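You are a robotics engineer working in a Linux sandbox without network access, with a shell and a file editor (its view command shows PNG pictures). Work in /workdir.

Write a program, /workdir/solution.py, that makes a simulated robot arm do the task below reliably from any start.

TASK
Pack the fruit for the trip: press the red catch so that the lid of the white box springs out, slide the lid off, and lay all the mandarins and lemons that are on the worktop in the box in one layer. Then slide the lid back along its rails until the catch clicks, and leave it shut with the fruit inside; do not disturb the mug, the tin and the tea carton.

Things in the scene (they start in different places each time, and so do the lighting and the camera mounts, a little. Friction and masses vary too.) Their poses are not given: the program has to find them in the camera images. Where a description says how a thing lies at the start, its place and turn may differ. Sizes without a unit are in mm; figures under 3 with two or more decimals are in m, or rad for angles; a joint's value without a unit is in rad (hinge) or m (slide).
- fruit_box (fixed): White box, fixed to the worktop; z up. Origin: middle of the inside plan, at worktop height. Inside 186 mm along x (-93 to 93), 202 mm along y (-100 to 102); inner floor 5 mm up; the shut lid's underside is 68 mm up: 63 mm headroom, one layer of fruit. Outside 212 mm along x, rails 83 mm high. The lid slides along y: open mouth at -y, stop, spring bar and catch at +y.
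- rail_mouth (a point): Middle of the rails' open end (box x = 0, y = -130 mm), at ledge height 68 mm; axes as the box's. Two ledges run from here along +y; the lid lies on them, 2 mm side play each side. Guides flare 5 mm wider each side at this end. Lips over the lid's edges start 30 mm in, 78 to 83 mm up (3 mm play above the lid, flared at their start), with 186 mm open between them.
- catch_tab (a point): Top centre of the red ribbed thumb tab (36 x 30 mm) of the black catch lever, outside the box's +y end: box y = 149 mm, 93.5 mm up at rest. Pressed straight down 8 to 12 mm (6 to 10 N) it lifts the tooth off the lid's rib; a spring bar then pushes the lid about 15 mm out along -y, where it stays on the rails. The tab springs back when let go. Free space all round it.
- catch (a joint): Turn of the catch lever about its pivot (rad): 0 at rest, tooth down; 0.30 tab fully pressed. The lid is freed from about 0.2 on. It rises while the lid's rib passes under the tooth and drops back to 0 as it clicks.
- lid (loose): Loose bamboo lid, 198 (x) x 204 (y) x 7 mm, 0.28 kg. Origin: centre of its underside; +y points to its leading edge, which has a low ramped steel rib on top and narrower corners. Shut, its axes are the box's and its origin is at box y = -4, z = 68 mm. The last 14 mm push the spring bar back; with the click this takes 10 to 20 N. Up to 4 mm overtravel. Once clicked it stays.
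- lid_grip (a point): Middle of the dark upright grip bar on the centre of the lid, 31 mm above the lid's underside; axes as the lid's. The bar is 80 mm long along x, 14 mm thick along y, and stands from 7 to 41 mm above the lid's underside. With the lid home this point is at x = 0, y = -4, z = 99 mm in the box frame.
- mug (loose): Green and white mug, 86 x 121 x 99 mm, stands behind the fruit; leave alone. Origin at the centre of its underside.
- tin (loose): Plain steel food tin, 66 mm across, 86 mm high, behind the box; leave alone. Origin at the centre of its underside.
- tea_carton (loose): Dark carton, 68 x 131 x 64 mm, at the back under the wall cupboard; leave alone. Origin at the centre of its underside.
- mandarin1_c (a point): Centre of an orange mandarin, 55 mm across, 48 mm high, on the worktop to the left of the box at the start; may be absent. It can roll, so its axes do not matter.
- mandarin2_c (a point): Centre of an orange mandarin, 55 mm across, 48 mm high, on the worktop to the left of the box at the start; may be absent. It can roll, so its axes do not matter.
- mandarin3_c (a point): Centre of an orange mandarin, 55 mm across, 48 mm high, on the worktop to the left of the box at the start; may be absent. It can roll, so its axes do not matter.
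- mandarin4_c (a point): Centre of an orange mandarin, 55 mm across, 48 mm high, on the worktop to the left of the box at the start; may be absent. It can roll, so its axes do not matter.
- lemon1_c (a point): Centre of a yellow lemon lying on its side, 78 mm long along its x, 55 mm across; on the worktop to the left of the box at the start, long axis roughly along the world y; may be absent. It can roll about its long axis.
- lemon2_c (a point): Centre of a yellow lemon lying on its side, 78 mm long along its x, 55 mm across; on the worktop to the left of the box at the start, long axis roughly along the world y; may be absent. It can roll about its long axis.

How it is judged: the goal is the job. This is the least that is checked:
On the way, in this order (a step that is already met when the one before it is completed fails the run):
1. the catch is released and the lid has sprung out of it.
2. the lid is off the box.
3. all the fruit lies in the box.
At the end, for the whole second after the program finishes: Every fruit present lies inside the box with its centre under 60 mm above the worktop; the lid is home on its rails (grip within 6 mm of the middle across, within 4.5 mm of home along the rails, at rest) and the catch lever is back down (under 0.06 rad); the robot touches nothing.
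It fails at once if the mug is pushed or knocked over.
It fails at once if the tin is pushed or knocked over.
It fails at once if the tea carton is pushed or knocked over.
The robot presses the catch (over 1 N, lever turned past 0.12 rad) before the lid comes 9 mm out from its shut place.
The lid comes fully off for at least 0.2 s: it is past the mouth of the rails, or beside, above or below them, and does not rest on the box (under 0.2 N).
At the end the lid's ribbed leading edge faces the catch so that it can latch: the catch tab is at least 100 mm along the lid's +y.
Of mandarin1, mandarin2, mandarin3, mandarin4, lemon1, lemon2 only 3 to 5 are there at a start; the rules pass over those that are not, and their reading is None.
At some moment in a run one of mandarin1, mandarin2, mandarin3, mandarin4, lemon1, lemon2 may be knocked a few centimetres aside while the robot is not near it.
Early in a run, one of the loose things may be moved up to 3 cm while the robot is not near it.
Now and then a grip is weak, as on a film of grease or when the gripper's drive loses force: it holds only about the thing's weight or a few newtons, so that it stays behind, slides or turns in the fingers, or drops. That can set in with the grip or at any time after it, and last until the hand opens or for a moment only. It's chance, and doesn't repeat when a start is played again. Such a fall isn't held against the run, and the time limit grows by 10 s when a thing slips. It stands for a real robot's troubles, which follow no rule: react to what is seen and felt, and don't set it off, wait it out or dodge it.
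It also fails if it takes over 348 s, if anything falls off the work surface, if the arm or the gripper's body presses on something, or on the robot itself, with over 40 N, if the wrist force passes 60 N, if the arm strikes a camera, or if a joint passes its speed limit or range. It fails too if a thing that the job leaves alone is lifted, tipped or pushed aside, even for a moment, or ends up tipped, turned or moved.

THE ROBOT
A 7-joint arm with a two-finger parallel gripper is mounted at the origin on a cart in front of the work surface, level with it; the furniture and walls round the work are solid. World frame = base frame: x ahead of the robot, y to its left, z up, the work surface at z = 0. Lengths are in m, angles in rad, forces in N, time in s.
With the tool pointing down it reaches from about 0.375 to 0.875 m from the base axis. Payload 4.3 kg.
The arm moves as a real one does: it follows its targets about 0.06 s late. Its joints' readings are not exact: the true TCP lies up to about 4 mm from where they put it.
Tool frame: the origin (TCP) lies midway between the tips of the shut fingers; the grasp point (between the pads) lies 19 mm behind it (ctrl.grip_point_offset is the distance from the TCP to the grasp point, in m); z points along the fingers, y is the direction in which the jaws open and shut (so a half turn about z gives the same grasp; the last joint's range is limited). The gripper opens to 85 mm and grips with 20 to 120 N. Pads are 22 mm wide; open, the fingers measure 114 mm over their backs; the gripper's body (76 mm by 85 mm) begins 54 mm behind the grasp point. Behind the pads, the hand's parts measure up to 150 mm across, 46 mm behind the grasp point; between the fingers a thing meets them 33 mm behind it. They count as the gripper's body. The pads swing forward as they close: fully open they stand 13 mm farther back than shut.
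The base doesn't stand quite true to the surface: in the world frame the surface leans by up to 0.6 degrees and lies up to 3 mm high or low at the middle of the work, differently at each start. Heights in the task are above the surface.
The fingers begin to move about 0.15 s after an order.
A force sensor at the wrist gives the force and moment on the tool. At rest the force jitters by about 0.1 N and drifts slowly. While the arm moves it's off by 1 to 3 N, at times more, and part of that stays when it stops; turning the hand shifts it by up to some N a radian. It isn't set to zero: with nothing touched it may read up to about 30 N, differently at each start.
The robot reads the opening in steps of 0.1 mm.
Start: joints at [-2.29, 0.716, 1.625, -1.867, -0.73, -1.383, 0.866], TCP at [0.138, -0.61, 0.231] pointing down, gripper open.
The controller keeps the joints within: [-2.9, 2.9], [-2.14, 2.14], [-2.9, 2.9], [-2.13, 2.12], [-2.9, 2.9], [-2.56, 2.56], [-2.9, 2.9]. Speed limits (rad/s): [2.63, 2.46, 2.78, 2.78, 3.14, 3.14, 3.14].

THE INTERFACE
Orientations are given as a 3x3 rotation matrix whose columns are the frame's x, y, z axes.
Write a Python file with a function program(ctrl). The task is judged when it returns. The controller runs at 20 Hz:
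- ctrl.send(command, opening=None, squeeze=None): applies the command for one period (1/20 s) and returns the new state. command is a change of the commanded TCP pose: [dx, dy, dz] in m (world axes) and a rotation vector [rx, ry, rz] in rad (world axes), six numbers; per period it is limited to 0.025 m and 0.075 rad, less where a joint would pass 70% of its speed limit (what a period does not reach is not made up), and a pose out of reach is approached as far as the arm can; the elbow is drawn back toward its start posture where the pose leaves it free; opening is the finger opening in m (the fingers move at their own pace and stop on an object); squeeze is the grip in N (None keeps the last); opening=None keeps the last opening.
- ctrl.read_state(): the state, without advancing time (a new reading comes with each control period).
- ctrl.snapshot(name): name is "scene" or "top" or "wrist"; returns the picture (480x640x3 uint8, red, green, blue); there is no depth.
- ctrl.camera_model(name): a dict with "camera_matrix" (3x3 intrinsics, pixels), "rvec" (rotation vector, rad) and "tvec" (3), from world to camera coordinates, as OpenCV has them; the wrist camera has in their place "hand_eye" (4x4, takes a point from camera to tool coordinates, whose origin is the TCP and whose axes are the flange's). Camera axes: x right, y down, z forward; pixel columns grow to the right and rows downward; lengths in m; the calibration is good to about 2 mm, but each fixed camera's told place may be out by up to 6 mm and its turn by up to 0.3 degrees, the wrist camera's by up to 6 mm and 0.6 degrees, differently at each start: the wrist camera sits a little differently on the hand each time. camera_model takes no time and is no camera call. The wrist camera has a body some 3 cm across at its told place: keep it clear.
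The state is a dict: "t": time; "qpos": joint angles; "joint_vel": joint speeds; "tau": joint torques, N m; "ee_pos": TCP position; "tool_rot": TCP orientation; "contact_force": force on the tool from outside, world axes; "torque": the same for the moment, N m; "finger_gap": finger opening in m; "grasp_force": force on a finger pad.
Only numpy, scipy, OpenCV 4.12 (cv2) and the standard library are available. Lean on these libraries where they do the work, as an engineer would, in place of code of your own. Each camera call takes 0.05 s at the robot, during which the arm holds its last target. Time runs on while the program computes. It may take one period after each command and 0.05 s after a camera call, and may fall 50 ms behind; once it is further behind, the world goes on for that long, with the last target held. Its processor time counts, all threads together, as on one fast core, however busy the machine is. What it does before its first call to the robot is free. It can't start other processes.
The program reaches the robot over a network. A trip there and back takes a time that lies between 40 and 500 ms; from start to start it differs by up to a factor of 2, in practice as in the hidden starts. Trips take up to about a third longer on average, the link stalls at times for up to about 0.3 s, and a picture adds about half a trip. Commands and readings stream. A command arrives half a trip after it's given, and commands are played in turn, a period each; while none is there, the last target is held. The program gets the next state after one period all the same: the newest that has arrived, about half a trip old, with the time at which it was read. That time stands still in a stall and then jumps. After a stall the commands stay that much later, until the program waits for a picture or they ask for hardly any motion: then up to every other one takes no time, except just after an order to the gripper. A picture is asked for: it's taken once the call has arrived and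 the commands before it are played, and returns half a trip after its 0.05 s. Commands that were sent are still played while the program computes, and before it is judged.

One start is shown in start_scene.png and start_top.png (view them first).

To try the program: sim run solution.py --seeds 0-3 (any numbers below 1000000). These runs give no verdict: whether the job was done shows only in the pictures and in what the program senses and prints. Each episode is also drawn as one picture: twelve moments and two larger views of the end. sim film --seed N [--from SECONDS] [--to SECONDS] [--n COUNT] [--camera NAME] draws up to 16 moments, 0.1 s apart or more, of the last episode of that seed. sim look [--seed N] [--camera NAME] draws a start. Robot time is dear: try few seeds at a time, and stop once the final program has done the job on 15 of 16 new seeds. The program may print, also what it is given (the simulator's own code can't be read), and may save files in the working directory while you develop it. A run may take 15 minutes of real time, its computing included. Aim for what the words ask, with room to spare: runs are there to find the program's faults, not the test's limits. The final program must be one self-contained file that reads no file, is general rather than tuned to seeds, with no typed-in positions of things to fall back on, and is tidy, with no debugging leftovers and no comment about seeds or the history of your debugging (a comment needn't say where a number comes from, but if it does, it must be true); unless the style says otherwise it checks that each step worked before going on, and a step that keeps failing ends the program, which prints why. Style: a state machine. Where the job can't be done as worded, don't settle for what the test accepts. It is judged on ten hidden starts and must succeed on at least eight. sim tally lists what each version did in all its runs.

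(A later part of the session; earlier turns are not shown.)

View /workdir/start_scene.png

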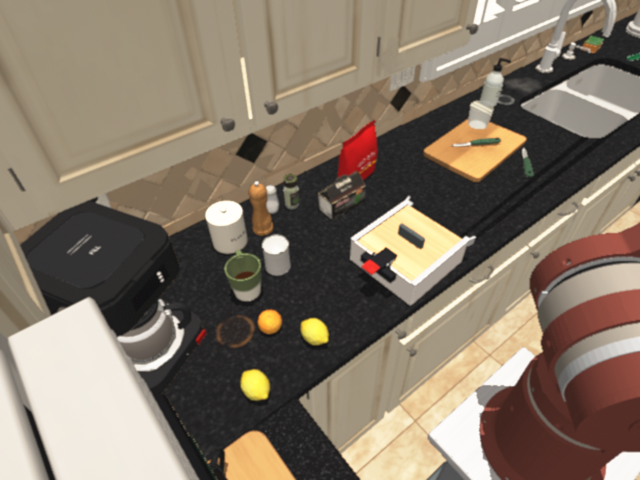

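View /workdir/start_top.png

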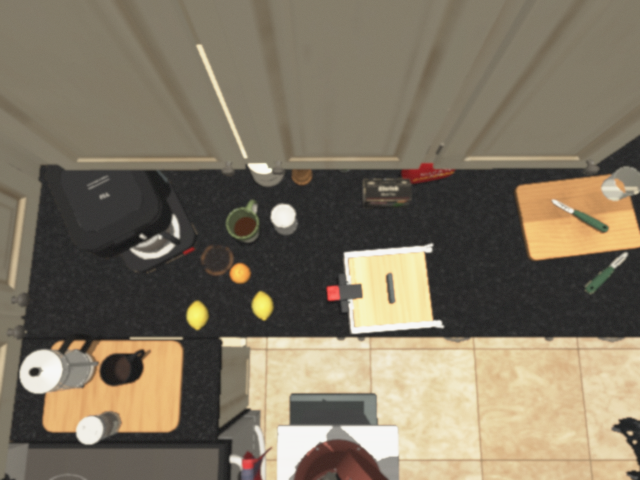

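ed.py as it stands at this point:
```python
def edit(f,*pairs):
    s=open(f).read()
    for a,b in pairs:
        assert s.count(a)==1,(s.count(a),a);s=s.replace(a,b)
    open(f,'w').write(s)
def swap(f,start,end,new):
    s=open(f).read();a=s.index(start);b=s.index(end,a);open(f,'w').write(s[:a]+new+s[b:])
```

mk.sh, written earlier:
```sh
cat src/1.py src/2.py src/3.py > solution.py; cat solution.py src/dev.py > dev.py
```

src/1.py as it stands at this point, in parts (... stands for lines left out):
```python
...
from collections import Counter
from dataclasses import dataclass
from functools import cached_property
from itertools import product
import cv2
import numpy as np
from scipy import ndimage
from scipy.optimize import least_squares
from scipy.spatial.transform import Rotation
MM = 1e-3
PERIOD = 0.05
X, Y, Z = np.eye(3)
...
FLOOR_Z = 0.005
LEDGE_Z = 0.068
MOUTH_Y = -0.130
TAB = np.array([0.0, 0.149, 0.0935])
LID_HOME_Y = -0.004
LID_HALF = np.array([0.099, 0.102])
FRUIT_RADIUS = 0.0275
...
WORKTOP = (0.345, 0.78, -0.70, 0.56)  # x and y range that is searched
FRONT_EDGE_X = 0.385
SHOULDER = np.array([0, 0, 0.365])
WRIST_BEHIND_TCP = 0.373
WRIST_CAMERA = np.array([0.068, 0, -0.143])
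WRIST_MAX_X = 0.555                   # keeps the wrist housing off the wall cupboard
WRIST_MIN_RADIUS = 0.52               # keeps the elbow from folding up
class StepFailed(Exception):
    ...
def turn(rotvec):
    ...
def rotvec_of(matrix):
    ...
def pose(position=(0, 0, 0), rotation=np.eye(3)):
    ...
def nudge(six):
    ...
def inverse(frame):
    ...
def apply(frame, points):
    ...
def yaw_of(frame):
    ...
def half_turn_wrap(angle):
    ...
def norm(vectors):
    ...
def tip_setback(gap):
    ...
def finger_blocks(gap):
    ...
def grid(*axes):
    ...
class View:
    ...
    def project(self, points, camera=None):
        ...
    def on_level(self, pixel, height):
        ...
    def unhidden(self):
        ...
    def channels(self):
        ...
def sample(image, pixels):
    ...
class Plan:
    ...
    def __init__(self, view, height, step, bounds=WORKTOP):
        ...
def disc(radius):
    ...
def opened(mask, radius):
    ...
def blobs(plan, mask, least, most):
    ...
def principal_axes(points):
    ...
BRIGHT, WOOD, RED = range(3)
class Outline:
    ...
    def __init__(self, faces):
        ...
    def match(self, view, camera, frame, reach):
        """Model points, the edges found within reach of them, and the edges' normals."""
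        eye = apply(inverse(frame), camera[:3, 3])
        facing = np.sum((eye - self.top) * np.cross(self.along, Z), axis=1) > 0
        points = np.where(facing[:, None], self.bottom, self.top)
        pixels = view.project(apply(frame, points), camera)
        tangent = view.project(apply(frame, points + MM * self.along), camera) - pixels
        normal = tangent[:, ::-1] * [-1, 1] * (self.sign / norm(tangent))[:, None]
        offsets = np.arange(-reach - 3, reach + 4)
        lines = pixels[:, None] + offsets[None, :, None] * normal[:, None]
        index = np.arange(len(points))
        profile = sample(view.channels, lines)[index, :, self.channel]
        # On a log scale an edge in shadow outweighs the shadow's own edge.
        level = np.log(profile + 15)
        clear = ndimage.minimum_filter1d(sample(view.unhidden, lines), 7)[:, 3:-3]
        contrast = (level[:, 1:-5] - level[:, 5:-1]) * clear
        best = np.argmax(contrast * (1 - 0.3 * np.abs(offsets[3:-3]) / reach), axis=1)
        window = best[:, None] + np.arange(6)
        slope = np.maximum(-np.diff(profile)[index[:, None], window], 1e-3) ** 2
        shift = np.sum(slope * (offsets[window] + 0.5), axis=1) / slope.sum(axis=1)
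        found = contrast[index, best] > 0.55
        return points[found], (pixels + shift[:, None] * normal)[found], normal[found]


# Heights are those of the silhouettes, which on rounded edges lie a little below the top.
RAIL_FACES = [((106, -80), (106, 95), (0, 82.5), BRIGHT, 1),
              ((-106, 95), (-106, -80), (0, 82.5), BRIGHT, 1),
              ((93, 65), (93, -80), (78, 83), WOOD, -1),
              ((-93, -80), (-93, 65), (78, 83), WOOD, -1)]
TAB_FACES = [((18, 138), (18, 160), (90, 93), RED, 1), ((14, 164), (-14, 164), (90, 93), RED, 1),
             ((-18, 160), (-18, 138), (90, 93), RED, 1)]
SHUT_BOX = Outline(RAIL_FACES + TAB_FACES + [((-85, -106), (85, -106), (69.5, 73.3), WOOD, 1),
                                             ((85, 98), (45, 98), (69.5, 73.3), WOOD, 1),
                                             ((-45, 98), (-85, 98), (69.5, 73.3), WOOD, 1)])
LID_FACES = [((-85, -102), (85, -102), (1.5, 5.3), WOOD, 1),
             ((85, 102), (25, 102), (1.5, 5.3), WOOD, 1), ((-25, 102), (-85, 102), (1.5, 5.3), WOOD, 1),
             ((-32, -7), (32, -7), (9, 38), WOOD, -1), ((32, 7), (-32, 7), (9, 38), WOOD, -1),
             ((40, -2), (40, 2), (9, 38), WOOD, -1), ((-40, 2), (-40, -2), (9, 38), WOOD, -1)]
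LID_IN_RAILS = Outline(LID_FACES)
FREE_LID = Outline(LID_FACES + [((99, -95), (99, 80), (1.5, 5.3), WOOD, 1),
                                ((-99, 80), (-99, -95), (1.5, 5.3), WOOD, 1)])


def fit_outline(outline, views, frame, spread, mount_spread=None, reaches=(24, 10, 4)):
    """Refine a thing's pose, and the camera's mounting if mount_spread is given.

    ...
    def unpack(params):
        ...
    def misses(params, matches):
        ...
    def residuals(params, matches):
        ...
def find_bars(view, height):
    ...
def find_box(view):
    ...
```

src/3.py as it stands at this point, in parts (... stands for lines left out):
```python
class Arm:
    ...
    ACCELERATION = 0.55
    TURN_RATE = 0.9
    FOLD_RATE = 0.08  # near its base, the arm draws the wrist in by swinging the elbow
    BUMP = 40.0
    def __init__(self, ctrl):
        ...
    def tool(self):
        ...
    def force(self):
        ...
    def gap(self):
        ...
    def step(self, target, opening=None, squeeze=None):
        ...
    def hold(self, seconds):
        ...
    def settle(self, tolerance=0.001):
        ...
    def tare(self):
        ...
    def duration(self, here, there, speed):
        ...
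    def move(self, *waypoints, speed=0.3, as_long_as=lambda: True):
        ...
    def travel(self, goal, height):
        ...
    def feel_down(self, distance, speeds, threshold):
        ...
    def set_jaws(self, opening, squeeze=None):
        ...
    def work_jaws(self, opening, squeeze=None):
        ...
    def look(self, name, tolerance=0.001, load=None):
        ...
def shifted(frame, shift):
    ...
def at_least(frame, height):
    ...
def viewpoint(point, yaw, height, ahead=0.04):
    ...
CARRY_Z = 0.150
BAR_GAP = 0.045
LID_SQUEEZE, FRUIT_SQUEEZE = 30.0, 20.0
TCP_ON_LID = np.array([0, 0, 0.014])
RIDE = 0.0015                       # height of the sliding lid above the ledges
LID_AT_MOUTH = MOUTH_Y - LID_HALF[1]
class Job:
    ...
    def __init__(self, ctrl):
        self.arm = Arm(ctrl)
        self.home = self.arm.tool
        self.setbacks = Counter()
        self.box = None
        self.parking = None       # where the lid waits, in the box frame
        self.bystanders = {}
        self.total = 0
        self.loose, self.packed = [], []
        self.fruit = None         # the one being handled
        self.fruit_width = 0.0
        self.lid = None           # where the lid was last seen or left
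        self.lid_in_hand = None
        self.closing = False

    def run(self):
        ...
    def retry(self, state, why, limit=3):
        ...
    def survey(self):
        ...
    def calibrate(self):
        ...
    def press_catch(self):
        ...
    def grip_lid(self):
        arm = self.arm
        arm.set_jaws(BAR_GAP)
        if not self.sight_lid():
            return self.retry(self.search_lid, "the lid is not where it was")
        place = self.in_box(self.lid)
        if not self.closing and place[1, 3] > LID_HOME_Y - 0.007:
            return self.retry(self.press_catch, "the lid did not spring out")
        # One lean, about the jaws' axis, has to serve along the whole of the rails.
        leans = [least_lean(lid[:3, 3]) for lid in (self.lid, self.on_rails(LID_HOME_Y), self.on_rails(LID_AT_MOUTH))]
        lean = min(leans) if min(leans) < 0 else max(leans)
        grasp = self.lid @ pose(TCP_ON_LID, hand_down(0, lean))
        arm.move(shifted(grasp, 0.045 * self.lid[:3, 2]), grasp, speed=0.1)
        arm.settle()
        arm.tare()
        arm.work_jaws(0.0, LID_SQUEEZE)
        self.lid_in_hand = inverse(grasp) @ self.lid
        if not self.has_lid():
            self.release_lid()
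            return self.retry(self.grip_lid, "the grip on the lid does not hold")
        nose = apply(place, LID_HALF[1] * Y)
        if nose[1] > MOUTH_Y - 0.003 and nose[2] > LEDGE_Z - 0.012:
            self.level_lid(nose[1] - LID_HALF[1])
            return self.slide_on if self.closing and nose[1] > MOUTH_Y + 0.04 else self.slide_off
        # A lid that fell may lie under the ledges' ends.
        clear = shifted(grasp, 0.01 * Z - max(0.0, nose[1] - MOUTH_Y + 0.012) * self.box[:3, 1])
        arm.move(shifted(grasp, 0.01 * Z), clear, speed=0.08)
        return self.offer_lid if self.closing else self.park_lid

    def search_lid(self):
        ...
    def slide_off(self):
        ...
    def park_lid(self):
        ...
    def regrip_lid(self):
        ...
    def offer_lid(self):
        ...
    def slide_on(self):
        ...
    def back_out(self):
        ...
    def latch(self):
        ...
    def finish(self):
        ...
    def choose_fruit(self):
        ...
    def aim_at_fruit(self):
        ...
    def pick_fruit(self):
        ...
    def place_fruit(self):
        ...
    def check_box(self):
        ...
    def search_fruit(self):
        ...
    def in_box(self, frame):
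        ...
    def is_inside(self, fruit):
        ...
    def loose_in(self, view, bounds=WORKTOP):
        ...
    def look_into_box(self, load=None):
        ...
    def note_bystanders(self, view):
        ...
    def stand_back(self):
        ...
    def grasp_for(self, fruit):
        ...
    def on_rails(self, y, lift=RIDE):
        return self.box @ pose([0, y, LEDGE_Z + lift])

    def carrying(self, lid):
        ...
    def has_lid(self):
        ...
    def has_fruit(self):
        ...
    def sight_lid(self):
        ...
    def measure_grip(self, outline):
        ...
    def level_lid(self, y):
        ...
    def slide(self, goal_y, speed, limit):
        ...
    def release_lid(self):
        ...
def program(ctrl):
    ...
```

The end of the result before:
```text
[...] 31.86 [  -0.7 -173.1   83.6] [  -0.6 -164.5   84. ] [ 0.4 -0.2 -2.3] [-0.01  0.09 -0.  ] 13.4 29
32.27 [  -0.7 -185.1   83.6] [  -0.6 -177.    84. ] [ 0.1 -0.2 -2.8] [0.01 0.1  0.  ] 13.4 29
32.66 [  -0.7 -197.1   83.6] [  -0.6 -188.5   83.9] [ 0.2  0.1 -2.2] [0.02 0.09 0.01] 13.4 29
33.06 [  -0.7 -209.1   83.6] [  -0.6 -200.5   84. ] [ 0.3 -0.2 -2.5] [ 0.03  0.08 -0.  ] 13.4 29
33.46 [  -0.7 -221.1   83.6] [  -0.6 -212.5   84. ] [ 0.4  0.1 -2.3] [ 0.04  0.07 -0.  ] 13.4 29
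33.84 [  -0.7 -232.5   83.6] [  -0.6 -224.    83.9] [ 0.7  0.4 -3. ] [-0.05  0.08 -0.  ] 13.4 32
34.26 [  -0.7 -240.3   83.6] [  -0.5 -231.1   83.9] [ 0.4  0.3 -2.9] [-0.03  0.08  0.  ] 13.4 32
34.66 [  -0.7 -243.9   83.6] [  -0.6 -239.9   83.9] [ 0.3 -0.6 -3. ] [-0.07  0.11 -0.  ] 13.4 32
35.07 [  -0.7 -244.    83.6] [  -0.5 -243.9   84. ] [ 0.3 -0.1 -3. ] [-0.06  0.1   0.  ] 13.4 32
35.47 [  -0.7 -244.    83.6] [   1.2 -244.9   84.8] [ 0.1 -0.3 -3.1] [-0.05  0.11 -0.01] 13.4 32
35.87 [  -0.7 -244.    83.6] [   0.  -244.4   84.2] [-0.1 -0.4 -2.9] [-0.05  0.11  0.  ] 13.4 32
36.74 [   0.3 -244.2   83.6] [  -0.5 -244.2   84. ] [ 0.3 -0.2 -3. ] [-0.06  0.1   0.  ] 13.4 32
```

```bash
cd /workdir; python3 - <<'E'
from ed import *
edit('src/1.py',("((99, -95), (99, 80)","((98.5, -95), (98.5, 80)"),("((-99, 80), (-99, -95)","((-98.5, 80), (-98.5, -95)"))
edit('src/3.py',("pose([0, y, LEDGE_Z + lift])","pose([self.track_x or 0, y, LEDGE_Z + lift])"),
("        self.lid_in_hand = None\n","        self.lid_in_hand = None\n        self.track_x = None       # the line in the rails along which the lid came out\n"),
("        # One lean, about","        if self.track_x is None:\n            self.track_x = np.clip(place[0, 3], -0.002, 0.002)\n        # One lean, about"))
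E
sh mk.sh; time sim run dev.py --seeds 4,6,10,11 > o.txt; grep -v '^ *fruit' o.txt
```

```text
seed 4: ran (198.57 s, 2.08 s of it while the program computed)
  peaks (forces smoothed over 0.04 s; joint_speed as a share of its limit): {'wrist_N': 42.22, 'joint_speed': 0.41}
  printed:
    key 824265
       0.0 s  survey
       0.2 s  calibrate
         fit [519.15 -90.42   0.19  -0.16  -0.03  -9.21] [ 1.04  1.49  0.81  0.17 -0.13 -0.1 ] 143
      11.1 s  press_catch
         feel (0.024, (0.007, 0.007), 1.8) 9.3 [1.76 1.82 2.86]
         feel (0.0095, (0.01, 0.002), 14) None [-3.03 -0.86  3.39]
      19.9 s  grip_lid
         fit [ -0.8  -23.9   67.47  -0.08   0.13   0.16]  85
         fit [  0.11 -23.95  67.04  -0.15  -0.62   0.24]  92
         fit [  0.14 -23.95  67.08  -0.12  -0.61   0.23]  92
      26.9 s  slide_off
      35.7 s  park_lid
         fit [  -0.8  -245.77   68.98    0.08    0.21    0.44]  78
         fit [   9.48 -247.59   29.97    0.14    0.09    0.04]  78
         feel (0.012, (0.0018, 0.0018), 1.8) 3.9 [-3.42  2.13 18.87]
      46.0 s  check_box
      49.2 s  choose_fruit
      49.6 s  aim_at_fruit
      52.4 s  pick_fruit
      57.0 s  place_fruit
         place [ 50.  -50.   35.5] 0.01 [-0.07  0.27] gap 53.2 room 972
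         feel (0.012, (0.008, 0.004), 3.0) None [ 0.19 -0.25 -0.01]
      65.5 s  check_box
      68.7 s  choose_fruit
      69.0 s  aim_at_fruit
      72.4 s  pick_fruit
      77.3 s  place_fruit
         place [-50.  -50.   35.5] -0.01 [0.15 0.24] gap 52.8 room 26
         feel (0.012, (0.008, 0.004), 3.0) None [-0.24 -0.12 -0.2 ]
      86.8 s  check_box
      90.1 s  choose_fruit
      90.4 s  aim_at_fruit
      95.0 s  pick_fruit
     100.0 s  place_fruit
         place [55. 45. 32.] -0.42 [-0.25 -0.22] gap 51.3 room 5
         feel (0.012, (0.008, 0.004), 3.0) None [-0.03  0.06 -0.36]
     111.0 s  check_box
     113.8 s  choose_fruit
     114.1 s  aim_at_fruit
     117.9 s  pick_fruit
     123.4 s  place_fruit
         place [-35.  35.  32.] 0.79 [ 0.17 -0.29] gap 50.9 room 20
         feel (0.012, (0.008, 0.004), 3.0) None [-0.04  0.15 -0.5 ]
     134.5 s  check_box
     137.7 s  choose_fruit
     138.0 s  aim_at_fruit
     142.2 s  pick_fruit
     147.8 s  place_fruit
         place [15. -0. 32.] 1.57 [-0. -0.] gap 51.1 room 4
         feel (0.012, (0.008, 0.004), 3.0) None [ 0.08 -0.26  0.08]
     160.9 s  check_box
     166.2 s  grip_lid
         fit [   9.02 -247.77   -0.09    0.06    0.24    0.08]  135
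         fit [   9.01 -247.77   -0.06    0.12    0.24    0.07]  136
     174.8 s  offer_lid
         fit [  -0.4  -245.18   72.36    0.15    0.33    0.24]  78
     179.6 s  slide_on
     187.6 s  latch
         fit [-2.09 -4.96 67.15  0.03  0.2   0.17]  85
         fit [-2.61 -6.09 62.39 -1.5  -1.1   0.64]  76
         fit [-0.63 -4.98 66.68  0.04 -0.75  0.15]  93
     197.0 s  finish
    Done: 5 pieces of fruit are in the box and the lid is latched.
seed 6: ran (201.5 s, 1.79 s of it while the program computed)
  peaks (forces smoothed over 0.04 s; joint_speed as a share of its limit): {'wrist_N': 37.34, 'joint_speed': 0.5}
  printed:
    key 221919
       0.0 s  survey
       0.2 s  calibrate
         fit [ 570.83 -185.02    4.2     0.05    0.25   -2.8 ] [-0.2  -0.89  3.94  0.08 -0.27 -0.12] 166
      12.1 s  press_catch
         feel (0.024, (0.007, 0.007), 1.8) 14.1 [-1.1   1.33  3.02]
         feel (0.0095, (0.01, 0.002), 14) None [-3.35  0.53  3.6 ]
      22.3 s  grip_lid
         fit [ -0.92 -22.33  67.21   0.16   0.01   0.24]  90
         fit [  0.16 -22.36  66.84   0.12  -0.76   0.29]  99
         fit [  0.17 -22.36  66.86   0.14  -0.75   0.28]  99
      29.4 s  slide_off
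      38.4 s  park_lid
         fit [  -1.01 -245.79   68.71    0.2    -0.07    0.38]  69
         fit [ -89.69 -247.47   31.51    0.04    0.11    0.15]  81
         feel (0.012, (0.0018, 0.0018), 1.8) 3.9 [-3.59  1.28 13.94]
      49.0 s  check_box
      52.0 s  choose_fruit
      52.5 s  aim_at_fruit
      55.5 s  pick_fruit
      60.0 s  place_fruit
         place [-50.  -50.   35.5] 0.0 [0.01 0.26] gap 53.3 room 972
         feel (0.012, (0.008, 0.004), 3.0) None [ 0.27  0.24 -0.04]
      68.4 s  check_box
      71.7 s  choose_fruit
      72.0 s  aim_at_fruit
      75.9 s  pick_fruit
      80.5 s  place_fruit
         place [ 50.  -50.   35.5] 0.03 [-0.2   0.27] gap 53.2 room 21
         feel (0.012, (0.008, 0.004), 3.0) 11.8 [0.84 0.09 3.13]
      92.4 s  check_box
      95.9 s  choose_fruit
      96.2 s  aim_at_fruit
     101.1 s  pick_fruit
     106.7 s  place_fruit
         place [55. 40. 32.] -0.42 [-0.23 -0.24] gap 51.1 room 4
         feel (0.012, (0.008, 0.004), 3.0) None [-0.31  0.13 -0.17]
     118.5 s  check_box
     121.4 s  choose_fruit
     121.7 s  aim_at_fruit
     124.7 s  pick_fruit
     129.6 s  place_fruit
         place [-60.  35.  32.] 0.0 [-0.01 -0.26] gap 50.8 room 3
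         feel (0.012, (0.008, 0.004), 3.0) None [ 0.25  0.16 -0.04]
     139.6 s  check_box
     142.0 s  choose_fruit
     142.3 s  aim_at_fruit
     147.1 s  pick_fruit
     152.0 s  place_fruit
         place [10.  5. 32.] 0.8 [-0.11  0.01] gap 51.8 room 4
         feel (0.012, (0.008, 0.004), 3.0) None [-0.29 -0.3  -0.11]
     163.7 s  check_box
     166.7 s  grip_lid
         fit [ -90.76 -247.48   -0.52    0.22    0.01    0.11]  126
         fit [ -90.78 -247.49   -0.49    0.27    0.02    0.12]  126
     175.7 s  offer_lid
         fit [  -0.13 -245.73   73.47    0.19   -0.02    0.13]  69
     181.1 s  slide_on
     189.6 s  latch
         fit [-1.84 -4.31 67.36  0.31 -0.1   0.18]  90
         fit [-0.12 -4.34 66.91  0.24 -1.09  0.24]  77
         fit [-0.06 -4.34 66.97  0.28 -1.04  0.22]  81
     200.0 s  finish
    Done: 5 pieces of fruit are in the box and the lid is latched.
seed 10: ran (153.07 s, 1.52 s of it while the program computed)
  peaks (forces smoothed over 0.04 s; joint_speed as a share of its limit): {'wrist_N': 48.47, 'joint_speed': 0.44}
  printed:
    key 422792
       0.0 s  survey
       0.1 s  calibrate
         fit [ 537.2  -114.1    -1.88    0.13    0.25   -7.77] [ 3.39 -3.17  1.34  0.06  0.17 -0.01] 162
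      11.9 s  press_catch
         feel (0.024, (0.007, 0.007), 1.8) 9.0 [-2.95  0.9   3.59]
         feel (0.0095, (0.01, 0.002), 14) None [-0.48  4.76  4.12]
      20.1 s  grip_lid
         fit [ -0.88 -21.55  67.29  -0.19  -0.12   0.12]  90
         fit [ -5.68 -21.55  67.33  -0.19  -0.07   0.15]  114
         fit [ -2.67 -19.59  57.31   3.35   1.46   0.84]  94
      26.6 s  slide_off
      35.6 s  park_lid
         fit [  -1.25 -245.1    68.61    0.     -0.05    0.27]  79
         fit [   0.06 -248.1    31.58    0.03   -0.03    0.03]  80
         feel (0.012, (0.0018, 0.0018), 1.8) 4.3 [-2.71  2.4  11.85]
      44.9 s  check_box
      47.9 s  choose_fruit
      48.2 s  aim_at_fruit
      51.7 s  pick_fruit
      56.3 s  place_fruit
         place [-50.  -50.   35.5] 0.0 [0.03 0.25] gap 51.3 room 972
         feel (0.012, (0.008, 0.004), 3.0) 0.5 [-1.34  8.8  48.52]
      63.3 s  check_box
      66.3 s  choose_fruit
      66.5 s  aim_at_fruit
      70.7 s  pick_fruit
      75.9 s  place_fruit
         place [ 50.  -50.   35.5] 0.01 [-0.07  0.27] gap 53.2 room 21
         feel (0.012, (0.008, 0.004), 3.0) None [0.42 0.15 0.13]
      86.9 s  check_box
      89.5 s  choose_fruit
      89.8 s  aim_at_fruit
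      92.3 s  pick_fruit
      97.1 s  place_fruit
         place [-60.  35.  32.] 0.0 [-0.03 -0.25] gap 49.8 room 10
         feel (0.012, (0.008, 0.004), 3.0) None [-0.31 -0.04  0.11]
     106.9 s  check_box
     109.9 s  choose_fruit
     110.1 s  aim_at_fruit
              a fruit is not where it was
     113.5 s  search_fruit
     119.7 s  choose_fruit
     119.9 s  aim_at_fruit
              a fruit is not where it was
     126.1 s  search_fruit
     132.4 s  choose_fruit
     132.6 s  aim_at_fruit
              a fruit is not where it was
     138.9 s  search_fruit
     145.0 s  choose_fruit
     145.2 s  aim_at_fruit
    Giving up a fruit is not where it was
seed 11: ran (137.6 s, 1.2 s of it while the program computed)
  peaks (forces smoothed over 0.04 s; joint_speed as a share of its limit): {'wrist_N': 23.65, 'joint_speed': 0.57}
  printed:
    key 379218
       0.0 s  survey
       0.2 s  calibrate
         fit [ 527.62 -151.27   -3.12   -0.35   -0.29  -10.74] [-0.51 -3.75 -0.48  0.15 -0.54 -0.21] 146
      10.8 s  press_catch
         feel (0.024, (0.007, 0.007), 1.8) 11.5 [3.15 1.01 3.3 ]
         feel (0.0095, (0.01, 0.002), 14) None [-0.35 -2.39  4.14]
      19.5 s  grip_lid
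         fit [ -0.74 -22.12  67.03   0.06  -0.13   0.15]  88
         fit [ -5.38 -22.13  67.06   0.04  -0.16   0.18]  113
         fit [ -2.78 -20.47  57.89   3.39   1.4    0.88]  88
      26.1 s  slide_off
      35.0 s  park_lid
         fit [  -0.95 -244.81   68.33    0.05   -0.14    0.22]  78
         fit [  10.37 -248.32   31.52    0.01   -0.02    0.03]  81
         feel (0.012, (0.0018, 0.0018), 1.8) 5.2 [-2.95  2.7  12.65]
      45.6 s  check_box
      48.6 s  choose_fruit
      48.9 s  aim_at_fruit
      53.2 s  pick_fruit
      58.2 s  place_fruit
         place [-50.  -50.   35.5] 0.0 [0.05 0.25] gap 52.1 room 972
         feel (0.012, (0.008, 0.004), 3.0) None [-0.05 -0.29  0.61]
      67.7 s  check_box
      70.6 s  choose_fruit
      70.8 s  aim_at_fruit
      75.5 s  pick_fruit
      80.3 s  place_fruit
         place [ 60. -50.  32.] 0.01 [-0.06  0.27] gap 52.3 room 51
         feel (0.012, (0.008, 0.004), 3.0) None [-0.11  0.41  0.01]
      91.6 s  check_box
      94.4 s  choose_fruit
      94.6 s  aim_at_fruit
              a fruit is not where it was
      98.2 s  search_fruit
     104.5 s  choose_fruit
     104.7 s  aim_at_fruit
              a fruit is not where it was
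     110.9 s  search_fruit
     117.1 s  choose_fruit
     117.3 s  aim_at_fruit
              a fruit is not where it was
     123.6 s  search_fruit
     129.7 s  choose_fruit
     129.9 s  aim_at_fruit
    Giving up a fruit is not where it was
seed 4 drawn, picture: /workdir/pics/film_20_4.png
seed 6 drawn, picture: /workdir/pics/film_20_6.png
seed 10 drawn, picture: /workdir/pics/film_20_10.png
seed 11 drawn, picture: /workdir/pics/film_20_11.png
4 run

real	8m51.957s
user	0m0.061s
sys	0m0.019s
```

```bash
cd /workdir; python3 -c "
exec(open('lib.py').read())
I=[]
for k in (824265,221919,422792,379218):
    d=load(k);print(k);peaks(d,22)
    if k==422792: trace(d,54,63.5,4)
    for t,n,v in d['V']:
        if n=='wrist' and (k==422792 and (113<t<114 or 66<t<67) or k==379218 and 98<t<99):I.append(v.image);print(cv2.cvtColor(v.image,cv2.COLOR_RGB2HSV)[130:230:10,320].tolist())
cv2.imwrite('a.png',np.hstack(I)[...,::-1])"
```

View /workdir/a.png

```text
824265
  force t=25.7 [-6.2  6.8 32.7]
  force t=45.5 [-1.4  1.4 22.2]
  force t=55.4 [-1.   0.9 27.6]
  force t=146.2 [-4.3 -4.6 22.9]
  force t=193.7 [ -1.3 -43.3   4.8]
  vmax [0.97 0.87 0.95 0.38 0.87 0.92 1.3 ] at 124.8 q [-2.29  0.27  0.2  -2.12 -1.11 -1.38 -0.95] [ 0.21  1.01  1.75 -1.82 -0.08 -0.22  2.19]
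221919
  force t=48.2 [-4.9  4.7 23.1]
  force t=58.6 [ 0.6  1.7 29.6]
  force t=79.2 [-0.7  1.6 24.9]
  force t=128.2 [-6.2 -0.4 22. ]
  force t=196.3 [  4.1 -38.3  -2.4]
  vmax [1.25 0.97 1.27 0.38 1.07 0.87 1.55] at 108.6 q [-2.29  0.26  0.19 -2.12 -1.34 -1.49 -0.23] [ 0.32  1.    1.91 -1.74 -0.22 -0.43  2.04]
422792
  force t=54.7 [-2.5  1.4 27.7]
  force t=62.8 [-1.4  9.8 48.7]
  force t=95.4 [-2.  -0.3 24.9]
  vmax [1.16 0.83 1.16 0.41 1.01 0.69 1.23] at 13.0 q [-2.29  0.24  0.08 -2.12 -1.22 -1.38 -0.33] [ 0.32  0.96  1.76 -1.74  0.   -0.48  1.67]
54.03 [-141.7  404.    12.5] [-141.5  404.    13.1] [0.1 0.3 2.8] [-0.32  0.23 -0.19] 77.9 0
54.26 [-141.7  404.    12.5] [-141.5  404.    13.1] [0.2 0.2 2.8] [-0.32  0.25 -0.19] 77.9 0
54.46 [-141.7  404.    12.5] [-141.5  404.    13.1] [0.1 0.2 2.6] [-0.32  0.24 -0.2 ] 74.5 0
54.66 [-141.7  404.    12.5] [-141.4  404.2   13.2] [-2.9  1.2 27.5] [ 0.01  0.86 -0.14] 53.5 17
54.84 [-141.7  404.    12.5] [-141.6  404.1   13.1] [0.1 0.6 2.9] [-0.27  0.21 -0.24] 53.2 4
55.05 [-141.8  404.    15.6] [-141.7  404.    13. ] [0.4 0.4 3.5] [-0.34  0.18 -0.2 ] 52.9 7
55.25 [-141.8  404.    31.8] [-141.5  404.1   14.3] [0.6 0.5 1.7] [-0.25  0.2  -0.19] 52.9 7
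55.46 [-142.   404.1   61.7] [-144.3  403.5   33.4] [0.1 0.2 0.7] [-0.3   0.26 -0.18] 51.3 26
55.65 [-142.1  404.2   97.2] [-145.2  401.4   65.2] [ 0.  -0.5  1.4] [-0.32  0.25 -0.19] 51.3 26
55.85 [-142.3  404.2  127.4] [-144.6  401.4  101.7] [-0.2 -0.2  0.9] [-0.33  0.26 -0.18] 51.3 26
56.05 [-142.3  404.3  144.2] [-143.7  402.3  132.1] [0.3 0.2 2.8] [-0.32  0.25 -0.18] 51.3 26
56.25 [-142.3  404.3  147.6] [-141.9  403.8  146.7] [0.5 0.2 1.7] [-0.3   0.22 -0.19] 51.3 26
56.60 [-142.2  403.7  147.6] [-142.3  403.7  147.8] [0.4 0.2 1.4] [-0.32  0.24 -0.19] 51.3 26
56.83 [-141.   397.7  147.3] [-142.2  403.6  147.8] [0.  0.6 1.8] [-0.3   0.25 -0.18] 51.3 26
57.02 [-137.8  381.7  146.7] [-139.6  399.8  148.2] [1.  1.3 1.7] [-0.27  0.25 -0.17] 51.3 26
57.21 [-132.1  353.5  145.5] [-137.6  379.1  147.2] [-0.4  0.6  1.5] [-0.29  0.26 -0.18] 51.3 26
57.42 [-124.1  313.5  143.9] [-131.1  347.8  146. ] [0.8 0.8 2. ] [-0.26  0.25 -0.19] 51.3 26
57.62 [-114.1  263.7  141.9] [-123.5  306.4  144.1] [ 1.4 -0.2  2.1] [-0.26  0.24 -0.18] 51.3 26
57.82 [-102.8  207.5  139.6] [-114.4  255.6  142. ] [0.3 0.  1.5] [-0.25  0.24 -0.18] 51.3 26
58.02 [-91.  148.9 137.2] [-102.3  195.8  140.1] [0.2 0.4 1.7] [-0.22  0.24 -0.17] 51.3 26
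58.23 [-79.7  92.3 134.8] [-89.7 137.3 139.7] [ 0.3 -1.5  0.8] [-0.27  0.23 -0.17] 51.3 26
58.42 [-69.5  41.8 132.8] [-79.1  84.  137.2] [ 0.9 -0.6  2.2] [-0.17  0.24 -0.17] 51.3 26
58.62 [-61.3   0.8 131.1] [-71.5  35.2 134.2] [ 0.6 -0.4  0.9] [-0.18  0.23 -0.17] 51.3 26
58.83 [-55.4 -28.5 129.9] [-63.9  -6.2 130.4] [-0.5 -1.   1.4] [-0.18  0.25 -0.17] 51.3 26
59.02 [-51.9 -45.6 129.2] [-55.2 -31.3 129.9] [ 0.1 -0.1  1.8] [-0.15  0.23 -0.16] 51.3 26
59.23 [-50.6 -52.4 128.9] [-51.9 -46.9 129.4] [ 0.  -0.3  2.2] [-0.15  0.23 -0.19] 51.3 26
59.41 [-50.4 -53.2 128.9] [-50.4 -52.5 129.3] [0.2 0.1 2.3] [-0.14  0.24 -0.18] 51.3 26
59.62 [-50.4 -53.2 128.3] [-50.2 -53.  129.3] [0.4 0.1 2.3] [-0.12  0.24 -0.17] 51.3 26
59.82 [-50.4 -53.2 124.7] [-49.8 -53.2 129. ] [0.4 0.2 2.2] [-0.11  0.25 -0.17] 51.3 26
60.02 [-50.4 -53.2 116.8] [-49.  -55.3 125.6] [ 0.2 -0.   2.6] [-0.13  0.26 -0.17] 51.3 26
60.22 [-50.3 -53.2 104.8] [-46.8 -54.5 117.8] [0.5 0.3 2.9] [-0.12  0.22 -0.18] 51.3 26
60.42 [-50.2 -53.2  89.9] [-49.4 -53.4 104.4] [0.3 0.5 2.5] [-0.12  0.26 -0.18] 51.3 26
60.62 [-50.2 -53.3  74. ] [-50.  -53.4  89. ] [ 0.5 -0.4  2.6] [-0.12  0.25 -0.18] 51.3 26
60.82 [-50.1 -53.3  59.1] [-50.1 -53.5  72.9] [-0.4 -0.2  1.8] [-0.12  0.23 -0.18] 51.3 26
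61.02 [-50.1 -53.3  47.1] [-50.2 -53.5  58.1] [-0.2 -0.8  2. ] [-0.11  0.24 -0.17] 51.3 26
61.21 [-50.  -53.3  39.2] [-50.1 -53.5  46.8] [ 0.5 -0.1  2.3] [-0.12  0.25 -0.17] 51.3 26
61.42 [-50.  -53.3  35.6] [-50.  -53.5  38.9] [ 0.3 -0.4  2.3] [-0.12  0.25 -0.16] 51.3 26
61.62 [-50.  -53.3  34.9] [-49.8 -53.5  35.8] [ 0.1 -0.4  1.9] [-0.11  0.23 -0.16] 51.3 26
61.82 [-50.  -53.3  34.9] [-49.7 -53.5  35.5] [ 0.2 -0.4  2.2] [-0.11  0.24 -0.17] 51.3 26
61.99 [-50.  -53.3  34.9] [-49.7 -53.5  35.5] [ 0.3 -0.5  2.3] [-0.12  0.24 -0.16] 51.3 26
62.22 [-50.  -53.3  34.6] [-49.7 -53.5  35.5] [-0.1  0.1 -0.1] [-0.11  0.23 -0.17] 51.3 26
62.42 [-50.  -53.3  33.2] [-49.9 -53.6  35.2] [-0.4  0.1 -0.2] [-0.1   0.23 -0.18] 51.3 26
62.62 [-50.  -53.3  33.8] [-49.7 -53.8  33.9] [-2.2  7.8 41.8] [-0.32  0.7  -0.26] 51.3 30
62.81 [-50.  -53.3  34.4] [-49.5 -53.9  33.8] [-3.1  9.5 47.9] [-0.19  0.88 -0.31] 51.3 31
63.02 [-50.  -53.3  34.4] [-49.6 -53.9  33.8] [0.3 0.2 0.7] [-0.17  0.26 -0.19] 59.6 0
63.20 [-50.  -53.3  34.4] [-49.5 -53.9  33.8] [0.3 0.2 1. ] [-0.2   0.24 -0.17] 60.2 0
63.40 [-50.  -53.3  35.2] [-49.5 -52.7  33.9] [ 0.4 -0.9  2.4] [-0.51  0.23 -0.15] 60.2 1
[[16, 14, 244], [15, 15, 245], [16, 14, 244], [13, 25, 141], [14, 27, 142], [13, 25, 141], [15, 15, 244], [15, 15, 244], [15, 15, 244], [15, 15, 244]]
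[[15, 5, 104], [30, 6, 92], [19, 139, 250], [30, 53, 255], [30, 24, 255], [30, 20, 255], [30, 20, 255], [30, 19, 255], [28, 107, 255], [26, 120, 255]]
379218
  force t=56.5 [-6.4 -2.7 27.1]
  vmax [0.99 0.86 1.56 0.44 0.94 0.86 1.3 ] at 59.9 q [-2.29  0.25  0.08 -2.12 -1.36 -1.39 -0.39] [ 0.27  1.03  1.76 -1.73 -0.18 -0.46  1.67]
[[160, 8, 100], [143, 14, 75], [13, 125, 179], [30, 65, 255], [30, 44, 255], [30, 46, 255], [30, 69, 255], [30, 53, 255], [30, 49, 255], [29, 92, 255]]
```

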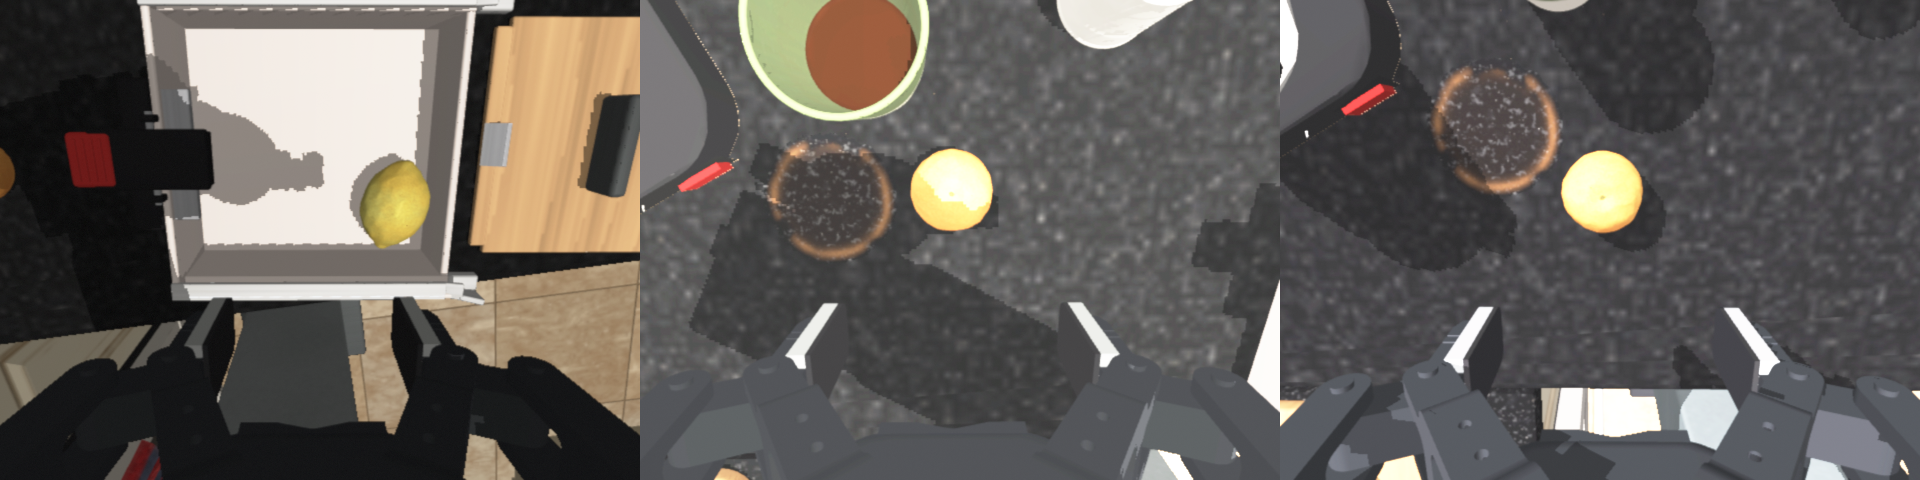

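```bash
cd /workdir; python3 -c "
exec(open('lib.py').read())
trace(load(824265),191.8,195,2);print();trace(load(221919),194.4,197.6,2);print();trace(load(824265),25.2,27,2)"
```

```text
191.82 [-1.4 -5.6 83.7] [-1.9 -7.5 83.2] [-0.3 -7.4 -5.5] [-1.73  0.49  0.16] 13.4 30
191.89 [-1.4 -5.3 83.7] [-1.9 -7.2 83.2] [-0.4 -8.8 -5.6] [-1.96  0.53  0.14] 13.4 30
192.02 [-1.4 -4.9 83.7] [-1.9 -6.7 83.2] [-0.5 -8.5 -5.6] [-1.96  0.55  0.13] 13.4 30
192.10 [-1.4 -4.6 83.7] [-1.9 -6.4 83.2] [-0.5 -8.6 -5.5] [-1.98  0.57  0.13] 13.4 30
192.18 [-1.4 -4.2 83.7] [-1.9 -6.1 83.2] [-0.7 -8.6 -5.4] [-2.    0.59  0.13] 13.4 30
192.32 [-1.4 -3.8 83.6] [-2.  -5.9 83.2] [ 0.3 -8.8 -4.8] [-1.99  0.37  0.14] 13.4 30
192.42 [-1.4 -3.4 83.6] [-2.  -5.6 83.2] [ 0.7 -9.1 -5. ] [-2.02  0.32  0.14] 13.4 30
192.50 [-1.4 -3.  83.6] [-2.  -5.3 83.2] [ 0.7 -9.1 -5. ] [-2.03  0.32  0.14] 13.4 30
192.61 [-1.4 -2.6 83.6] [-2.  -4.8 83.2] [ 0.5 -9.  -5.3] [-2.03  0.32  0.13] 13.4 30
192.72 [-1.4 -2.3 83.6] [-2.  -4.5 83.2] [ 0.9 -9.1 -5. ] [-2.04  0.3   0.13] 13.4 30
192.80 [-1.4 -1.8 83.6] [-2.  -4.2 83.2] [ 0.8 -9.2 -4.6] [-2.07  0.27  0.14] 13.4 30
192.91 [-1.4 -1.4 83.6] [-1.7 -3.4 83.2] [-1.9 -2.  -4.5] [-0.5   0.54  0.17] 13.4 30
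193.02 [-1.4 -0.9 83.6] [-1.9 -2.8 83.1] [  1.5 -16.9  -1.8] [-3.36  0.23  0.18] 13.4 31
193.10 [-1.4 -0.3 83.6] [-2.  -2.8 83. ] [  1.4 -14.4  -2.2] [-2.9  0.2  0.2] 13.4 31
193.21 [-1.4  0.3 83.6] [-2.  -2.8 83. ] [  2.2 -19.8  -1.1] [-3.95  0.22  0.22] 13.4 31
193.29 [-1.4  0.9 83.6] [-2.1 -2.7 83. ] [  2.4 -22.2  -0.5] [-4.37  0.26  0.24] 13.4 31
193.42 [-1.4 -2.7 83.6] [-2.2 -2.6 83. ] [  3.1 -28.8   0.5] [-5.62  0.29  0.27] 13.4 32
193.52 [-1.4 -2.7 83.6] [-2.3 -2.5 83. ] [  3.8 -33.5   1.6] [-6.49  0.4   0.3 ] 13.4 32
193.61 [-1.4 -2.7 83.6] [-2.3 -2.4 82.9] [  4.7 -38.1   3.2] [-7.32  0.41  0.31] 13.4 32
193.72 [-1.4 -2.7 83.6] [-2.4 -2.3 82.9] [  5.7 -43.    4.6] [-8.18  0.43  0.29] 13.4 33
193.76 [-1.4 -2.7 83.6] [-2.4 -2.4 82.9] [  4.1 -34.9   2.5] [-6.75  0.45  0.3 ] 13.4 32
193.89 [-1.4 -2.7 83.6] [-2.4 -2.8 82.9] [  0.1 -11.9  -2.4] [-2.39  0.41  0.23] 13.4 31
194.01 [-1.4 -2.7 83.6] [-2.4 -2.8 82.9] [  0.2 -12.   -2.5] [-2.38  0.42  0.22] 13.4 31
194.11 [-1.4 -2.7 83.6] [-2.4 -2.9 82.9] [  0.3 -11.9  -2.5] [-2.38  0.41  0.22] 13.4 31
194.22 [-1.4 -2.7 83.6] [-2.4 -2.9 82.9] [  0.1 -12.   -2.4] [-2.38  0.42  0.23] 13.4 31
194.30 [-1.4 -2.7 83.6] [-2.4 -2.9 82.9] [  0.2 -11.9  -2.4] [-2.37  0.43  0.22] 13.4 31
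194.40 [-1.4 -2.7 83.6] [-2.4 -2.8 82.9] [  0.7 -10.7  -1.8] [-2.06  0.19  0.1 ] 14.0 8
194.52 [-1.4 -2.7 83.6] [-2.1 -2.6 82.9] [0.1 0.1 0.3] [-0.04  0.1   0.  ] 30.5 0
194.61 [-1.4 -2.7 83.6] [-2.1 -2.5 82.9] [-0.2 -0.2  0.2] [-0.05  0.1  -0.  ] 43.9 0
194.72 [-1.4 -2.7 83.6] [-1.9 -1.7 83. ] [-0.1 -0.   0.4] [-0.04  0.11 -0.  ] 45.0 0
194.77 [-1.4 -2.7 83.6] [-1.7 -1.3 83. ] [-0.3 -0.1 -0. ] [-0.05  0.11 -0.01] 45.0 0
194.90 [-1.4 -2.7 83.7] [-1.6 -1.3 83. ] [-0.5 -0.2  0.3] [-0.04  0.11  0.  ] 45.0 0
194.90 [-1.4 -2.7 86.5] [-1.6 -1.3 83. ] [-0.5 -0.2  0.3] [-0.04  0.11  0.  ] 45.0 0

194.42 [-1.5 -3.7 83.1] [-1.5 -6.1 83.6] [ 0.4 -8.9 -5.6] [-1.71  0.31 -0.34] 13.4 32
194.53 [-1.5 -3.3 83.1] [-1.5 -5.9 83.6] [-0.1 -8.7 -5.1] [-1.7   0.41 -0.35] 13.4 32
194.62 [-1.5 -2.9 83. ] [-1.5 -5.6 83.5] [ 0.6 -9.1 -5.5] [-1.74  0.25 -0.35] 13.4 32
194.71 [-1.5 -2.6 83. ] [-1.5 -5.2 83.5] [ 0.6 -9.2 -5.4] [-1.77  0.25 -0.35] 13.4 32
194.82 [-1.5 -2.2 83. ] [-1.5 -4.8 83.5] [ 0.5 -9.3 -5.3] [-1.75  0.29 -0.35] 13.4 32
194.93 [-1.5 -1.8 83. ] [-1.5 -4.5 83.5] [ 0.5 -9.3 -5.2] [-1.77  0.29 -0.35] 13.4 32
195.02 [-1.5 -1.4 83. ] [-1.5 -4.1 83.5] [ 0.4 -9.5 -5.6] [-1.79  0.28 -0.35] 13.4 32
195.08 [-1.5 -1.1 83. ] [-1.5 -3.9 83.5] [ 0.7 -9.4 -5.8] [-1.77  0.27 -0.35] 13.4 32
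195.22 [-1.5 -0.7 83. ] [-1.5 -3.1 83.5] [-1.   1.  -6.8] [ 0.06  0.53 -0.28] 13.4 32
195.32 [-1.5 -0.4 83. ] [-1.5 -2.4 83.4] [  1.6 -12.9  -3.3] [-2.41  0.12 -0.38] 13.4 32
195.43 [-1.5  0.2 83. ] [-1.6 -2.5 83.5] [ 1.2 -9.3 -3.9] [-1.73  0.11 -0.35] 13.4 32
195.53 [-1.5  0.8 83. ] [-1.5 -2.4 83.5] [  0.5 -11.7  -3.1] [-2.15  0.3  -0.35] 13.4 32
195.62 [-1.5  1.4 83. ] [-1.5 -2.4 83.5] [ -0.4 -13.2  -2.7] [-2.41  0.47 -0.35] 13.4 32
195.71 [-1.5  2.  83. ] [-1.5 -2.3 83.6] [ -0.9 -14.8  -2.1] [-2.7   0.61 -0.33] 13.4 32
195.79 [-1.5  2.6 83. ] [-1.5 -2.3 83.6] [ -0.7 -17.8  -1.4] [-3.24  0.59 -0.34] 13.4 32
195.92 [-1.5  3.2 83. ] [-1.5 -2.2 83.7] [  0.3 -22.2  -0.4] [-4.06  0.38 -0.36] 13.4 33
196.03 [-1.5 -2.2 83. ] [-1.6 -2.1 83.7] [  3.5 -27.9   0.5] [-5.1  -0.16 -0.39] 13.4 33
196.12 [-1.5 -2.2 83. ] [-1.6 -2.1 83.8] [  2.6 -29.4  -1.6] [-5.32 -0.06 -0.37] 13.4 33
196.21 [-1.5 -2.2 83. ] [-1.7 -2.  83.8] [  3.4 -33.1  -1.2] [-5.93 -0.17 -0.37] 13.4 33
196.32 [-1.5 -2.2 83. ] [-1.8 -2.  83.8] [  5.9 -38.   -2.4] [-6.89 -0.58 -0.37] 13.4 33
196.38 [-1.5 -2.2 83. ] [-2.  -2.2 83.7] [  4.6 -20.7  -1.6] [-3.76 -0.45 -0.41] 13.4 33
196.52 [-1.5 -2.2 83. ] [-2.4 -2.2 83.6] [  5.1 -22.7  -0.3] [-4.26 -0.54 -0.54] 13.4 33
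196.62 [-1.5 -2.2 83. ] [-2.4 -2.2 83.6] [  5.2 -22.6  -0.3] [-4.26 -0.56 -0.56] 13.4 33
196.72 [-1.5 -2.2 83. ] [-2.4 -2.2 83.6] [  5.2 -22.5  -0.3] [-4.25 -0.56 -0.56] 13.4 33
196.81 [-1.5 -2.2 83. ] [-2.4 -2.2 83.6] [  5.2 -22.9  -0.2] [-4.26 -0.56 -0.56] 13.4 33
196.81 [-1.5 -2.2 83. ] [-2.4 -2.2 83.6] [  5.2 -22.9  -0.2] [-4.26 -0.56 -0.56] 13.4 33
197.02 [-1.5 -2.2 83. ] [-2.3 -1.6 83.5] [ 0.3 -0.2  0.1] [ 0.2   0.27 -0.4 ] 20.6 0
197.12 [-1.5 -2.2 83. ] [-2.3 -0.9 83.4] [-0.   0.1 -0.2] [ 0.23  0.28 -0.38] 36.8 0
197.22 [-1.5 -2.2 83. ] [-2.3 -0.9 83.4] [ 0.   0.2 -0.2] [ 0.23  0.28 -0.4 ] 44.9 0
197.32 [-1.5 -2.2 83. ] [-2.3 -0.8 83.3] [-0.1  0.3 -0.1] [ 0.24  0.28 -0.39] 45.0 0
197.39 [-1.5 -2.2 83. ] [-2.5 -0.8 83. ] [-0.4  0.2 -0.2] [ 0.25  0.28 -0.41] 45.0 0
197.52 [-1.5 -2.2 83.1] [-2.9 -1.4 82.5] [-0.   0.4  0. ] [ 0.23  0.29 -0.41] 45.0 0

25.28 [ -0.8 -23.9  81.5] [ -0.6 -24.1  81.9] [-0.   0.2  0. ] [-0.05  0.1  -0.  ] 45.0 0
25.38 [ -0.8 -23.9  81.5] [ -0.6 -24.1  81.9] [-0.1  0.1  0.1] [-0.05  0.1  -0.  ] 45.0 0
25.48 [ -0.8 -23.9  81.5] [ -0.6 -24.1  81.9] [0.  0.1 0.1] [-0.04  0.1   0.  ] 45.0 0
25.57 [ -0.8 -23.9  81.5] [ -0.6 -24.1  81.9] [-0.   0.1 -0.1] [-0.05  0.08 -0.  ] 35.5 0
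25.68 [ -0.8 -23.9  81.5] [ -0.6 -24.1  81.9] [-0.   0.1 -0. ] [-0.04  0.1  -0.01] 19.2 0
25.77 [ -0.8 -23.9  81.5] [ -0.6 -24.1  82. ] [-1.3 -0.9  9.4] [-0.33  0.4  -0.17] 13.6 31
25.88 [ -0.8 -23.9  81.5] [ -0.6 -24.1  82. ] [-0.1 -0.2  2.1] [-0.21  0.16 -0.14] 13.4 30
25.98 [ -0.8 -23.9  81.7] [ -0.5 -24.1  82. ] [-0.2 -0.1  2.2] [-0.21  0.15 -0.14] 13.4 30
26.08 [ -0.8 -23.9  82.6] [ -0.6 -24.1  82. ] [-0.1  0.   2.3] [-0.21  0.16 -0.14] 13.4 30
26.18 [ -0.8 -23.9  83.4] [ -0.6 -24.1  82. ] [-0.2 -0.2  2.2] [-0.22  0.16 -0.14] 13.4 30
26.28 [ -0.8 -23.9  83.5] [ -0.6 -24.2  82. ] [-0.2 -0.2 -4.4] [-0.23  0.16  0.  ] 13.4 29
26.37 [ -0.8 -23.9  83.5] [ -0.2 -24.2  82.5] [-1.1 -1.2 -6. ] [-0.54  0.32  0.05] 13.4 29
26.48 [ -0.8 -23.9  83.5] [  0.5 -24.   83.6] [-0.7 -1.8 -5.8] [-0.69  0.26  0.02] 13.4 29
26.58 [ -0.8 -23.9  83.5] [ -0.1 -23.9  84. ] [ 0.6 -0.9 -5.6] [-0.51  0.09 -0.04] 13.4 29
26.68 [ -0.8 -23.9  83.5] [ -0.5 -24.   84. ] [ 0.3 -0.6 -5.5] [-0.47  0.11 -0.04] 13.4 29
26.77 [ -0.8 -23.9  83.5] [ -0.7 -24.1  84. ] [ 0.3 -0.8 -5.5] [-0.5   0.09 -0.06] 13.4 29
26.88 [ -0.8 -23.9  83.5] [ -0.9 -24.1  84. ] [ 0.2 -0.6 -5.5] [-0.51  0.09 -0.06] 13.4 29
26.97 [ -0.8 -24.   83.5] [ -1.  -24.1  84. ] [ 0.3 -0.7 -5.7] [-0.5   0.08 -0.05] 13.4 29
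```

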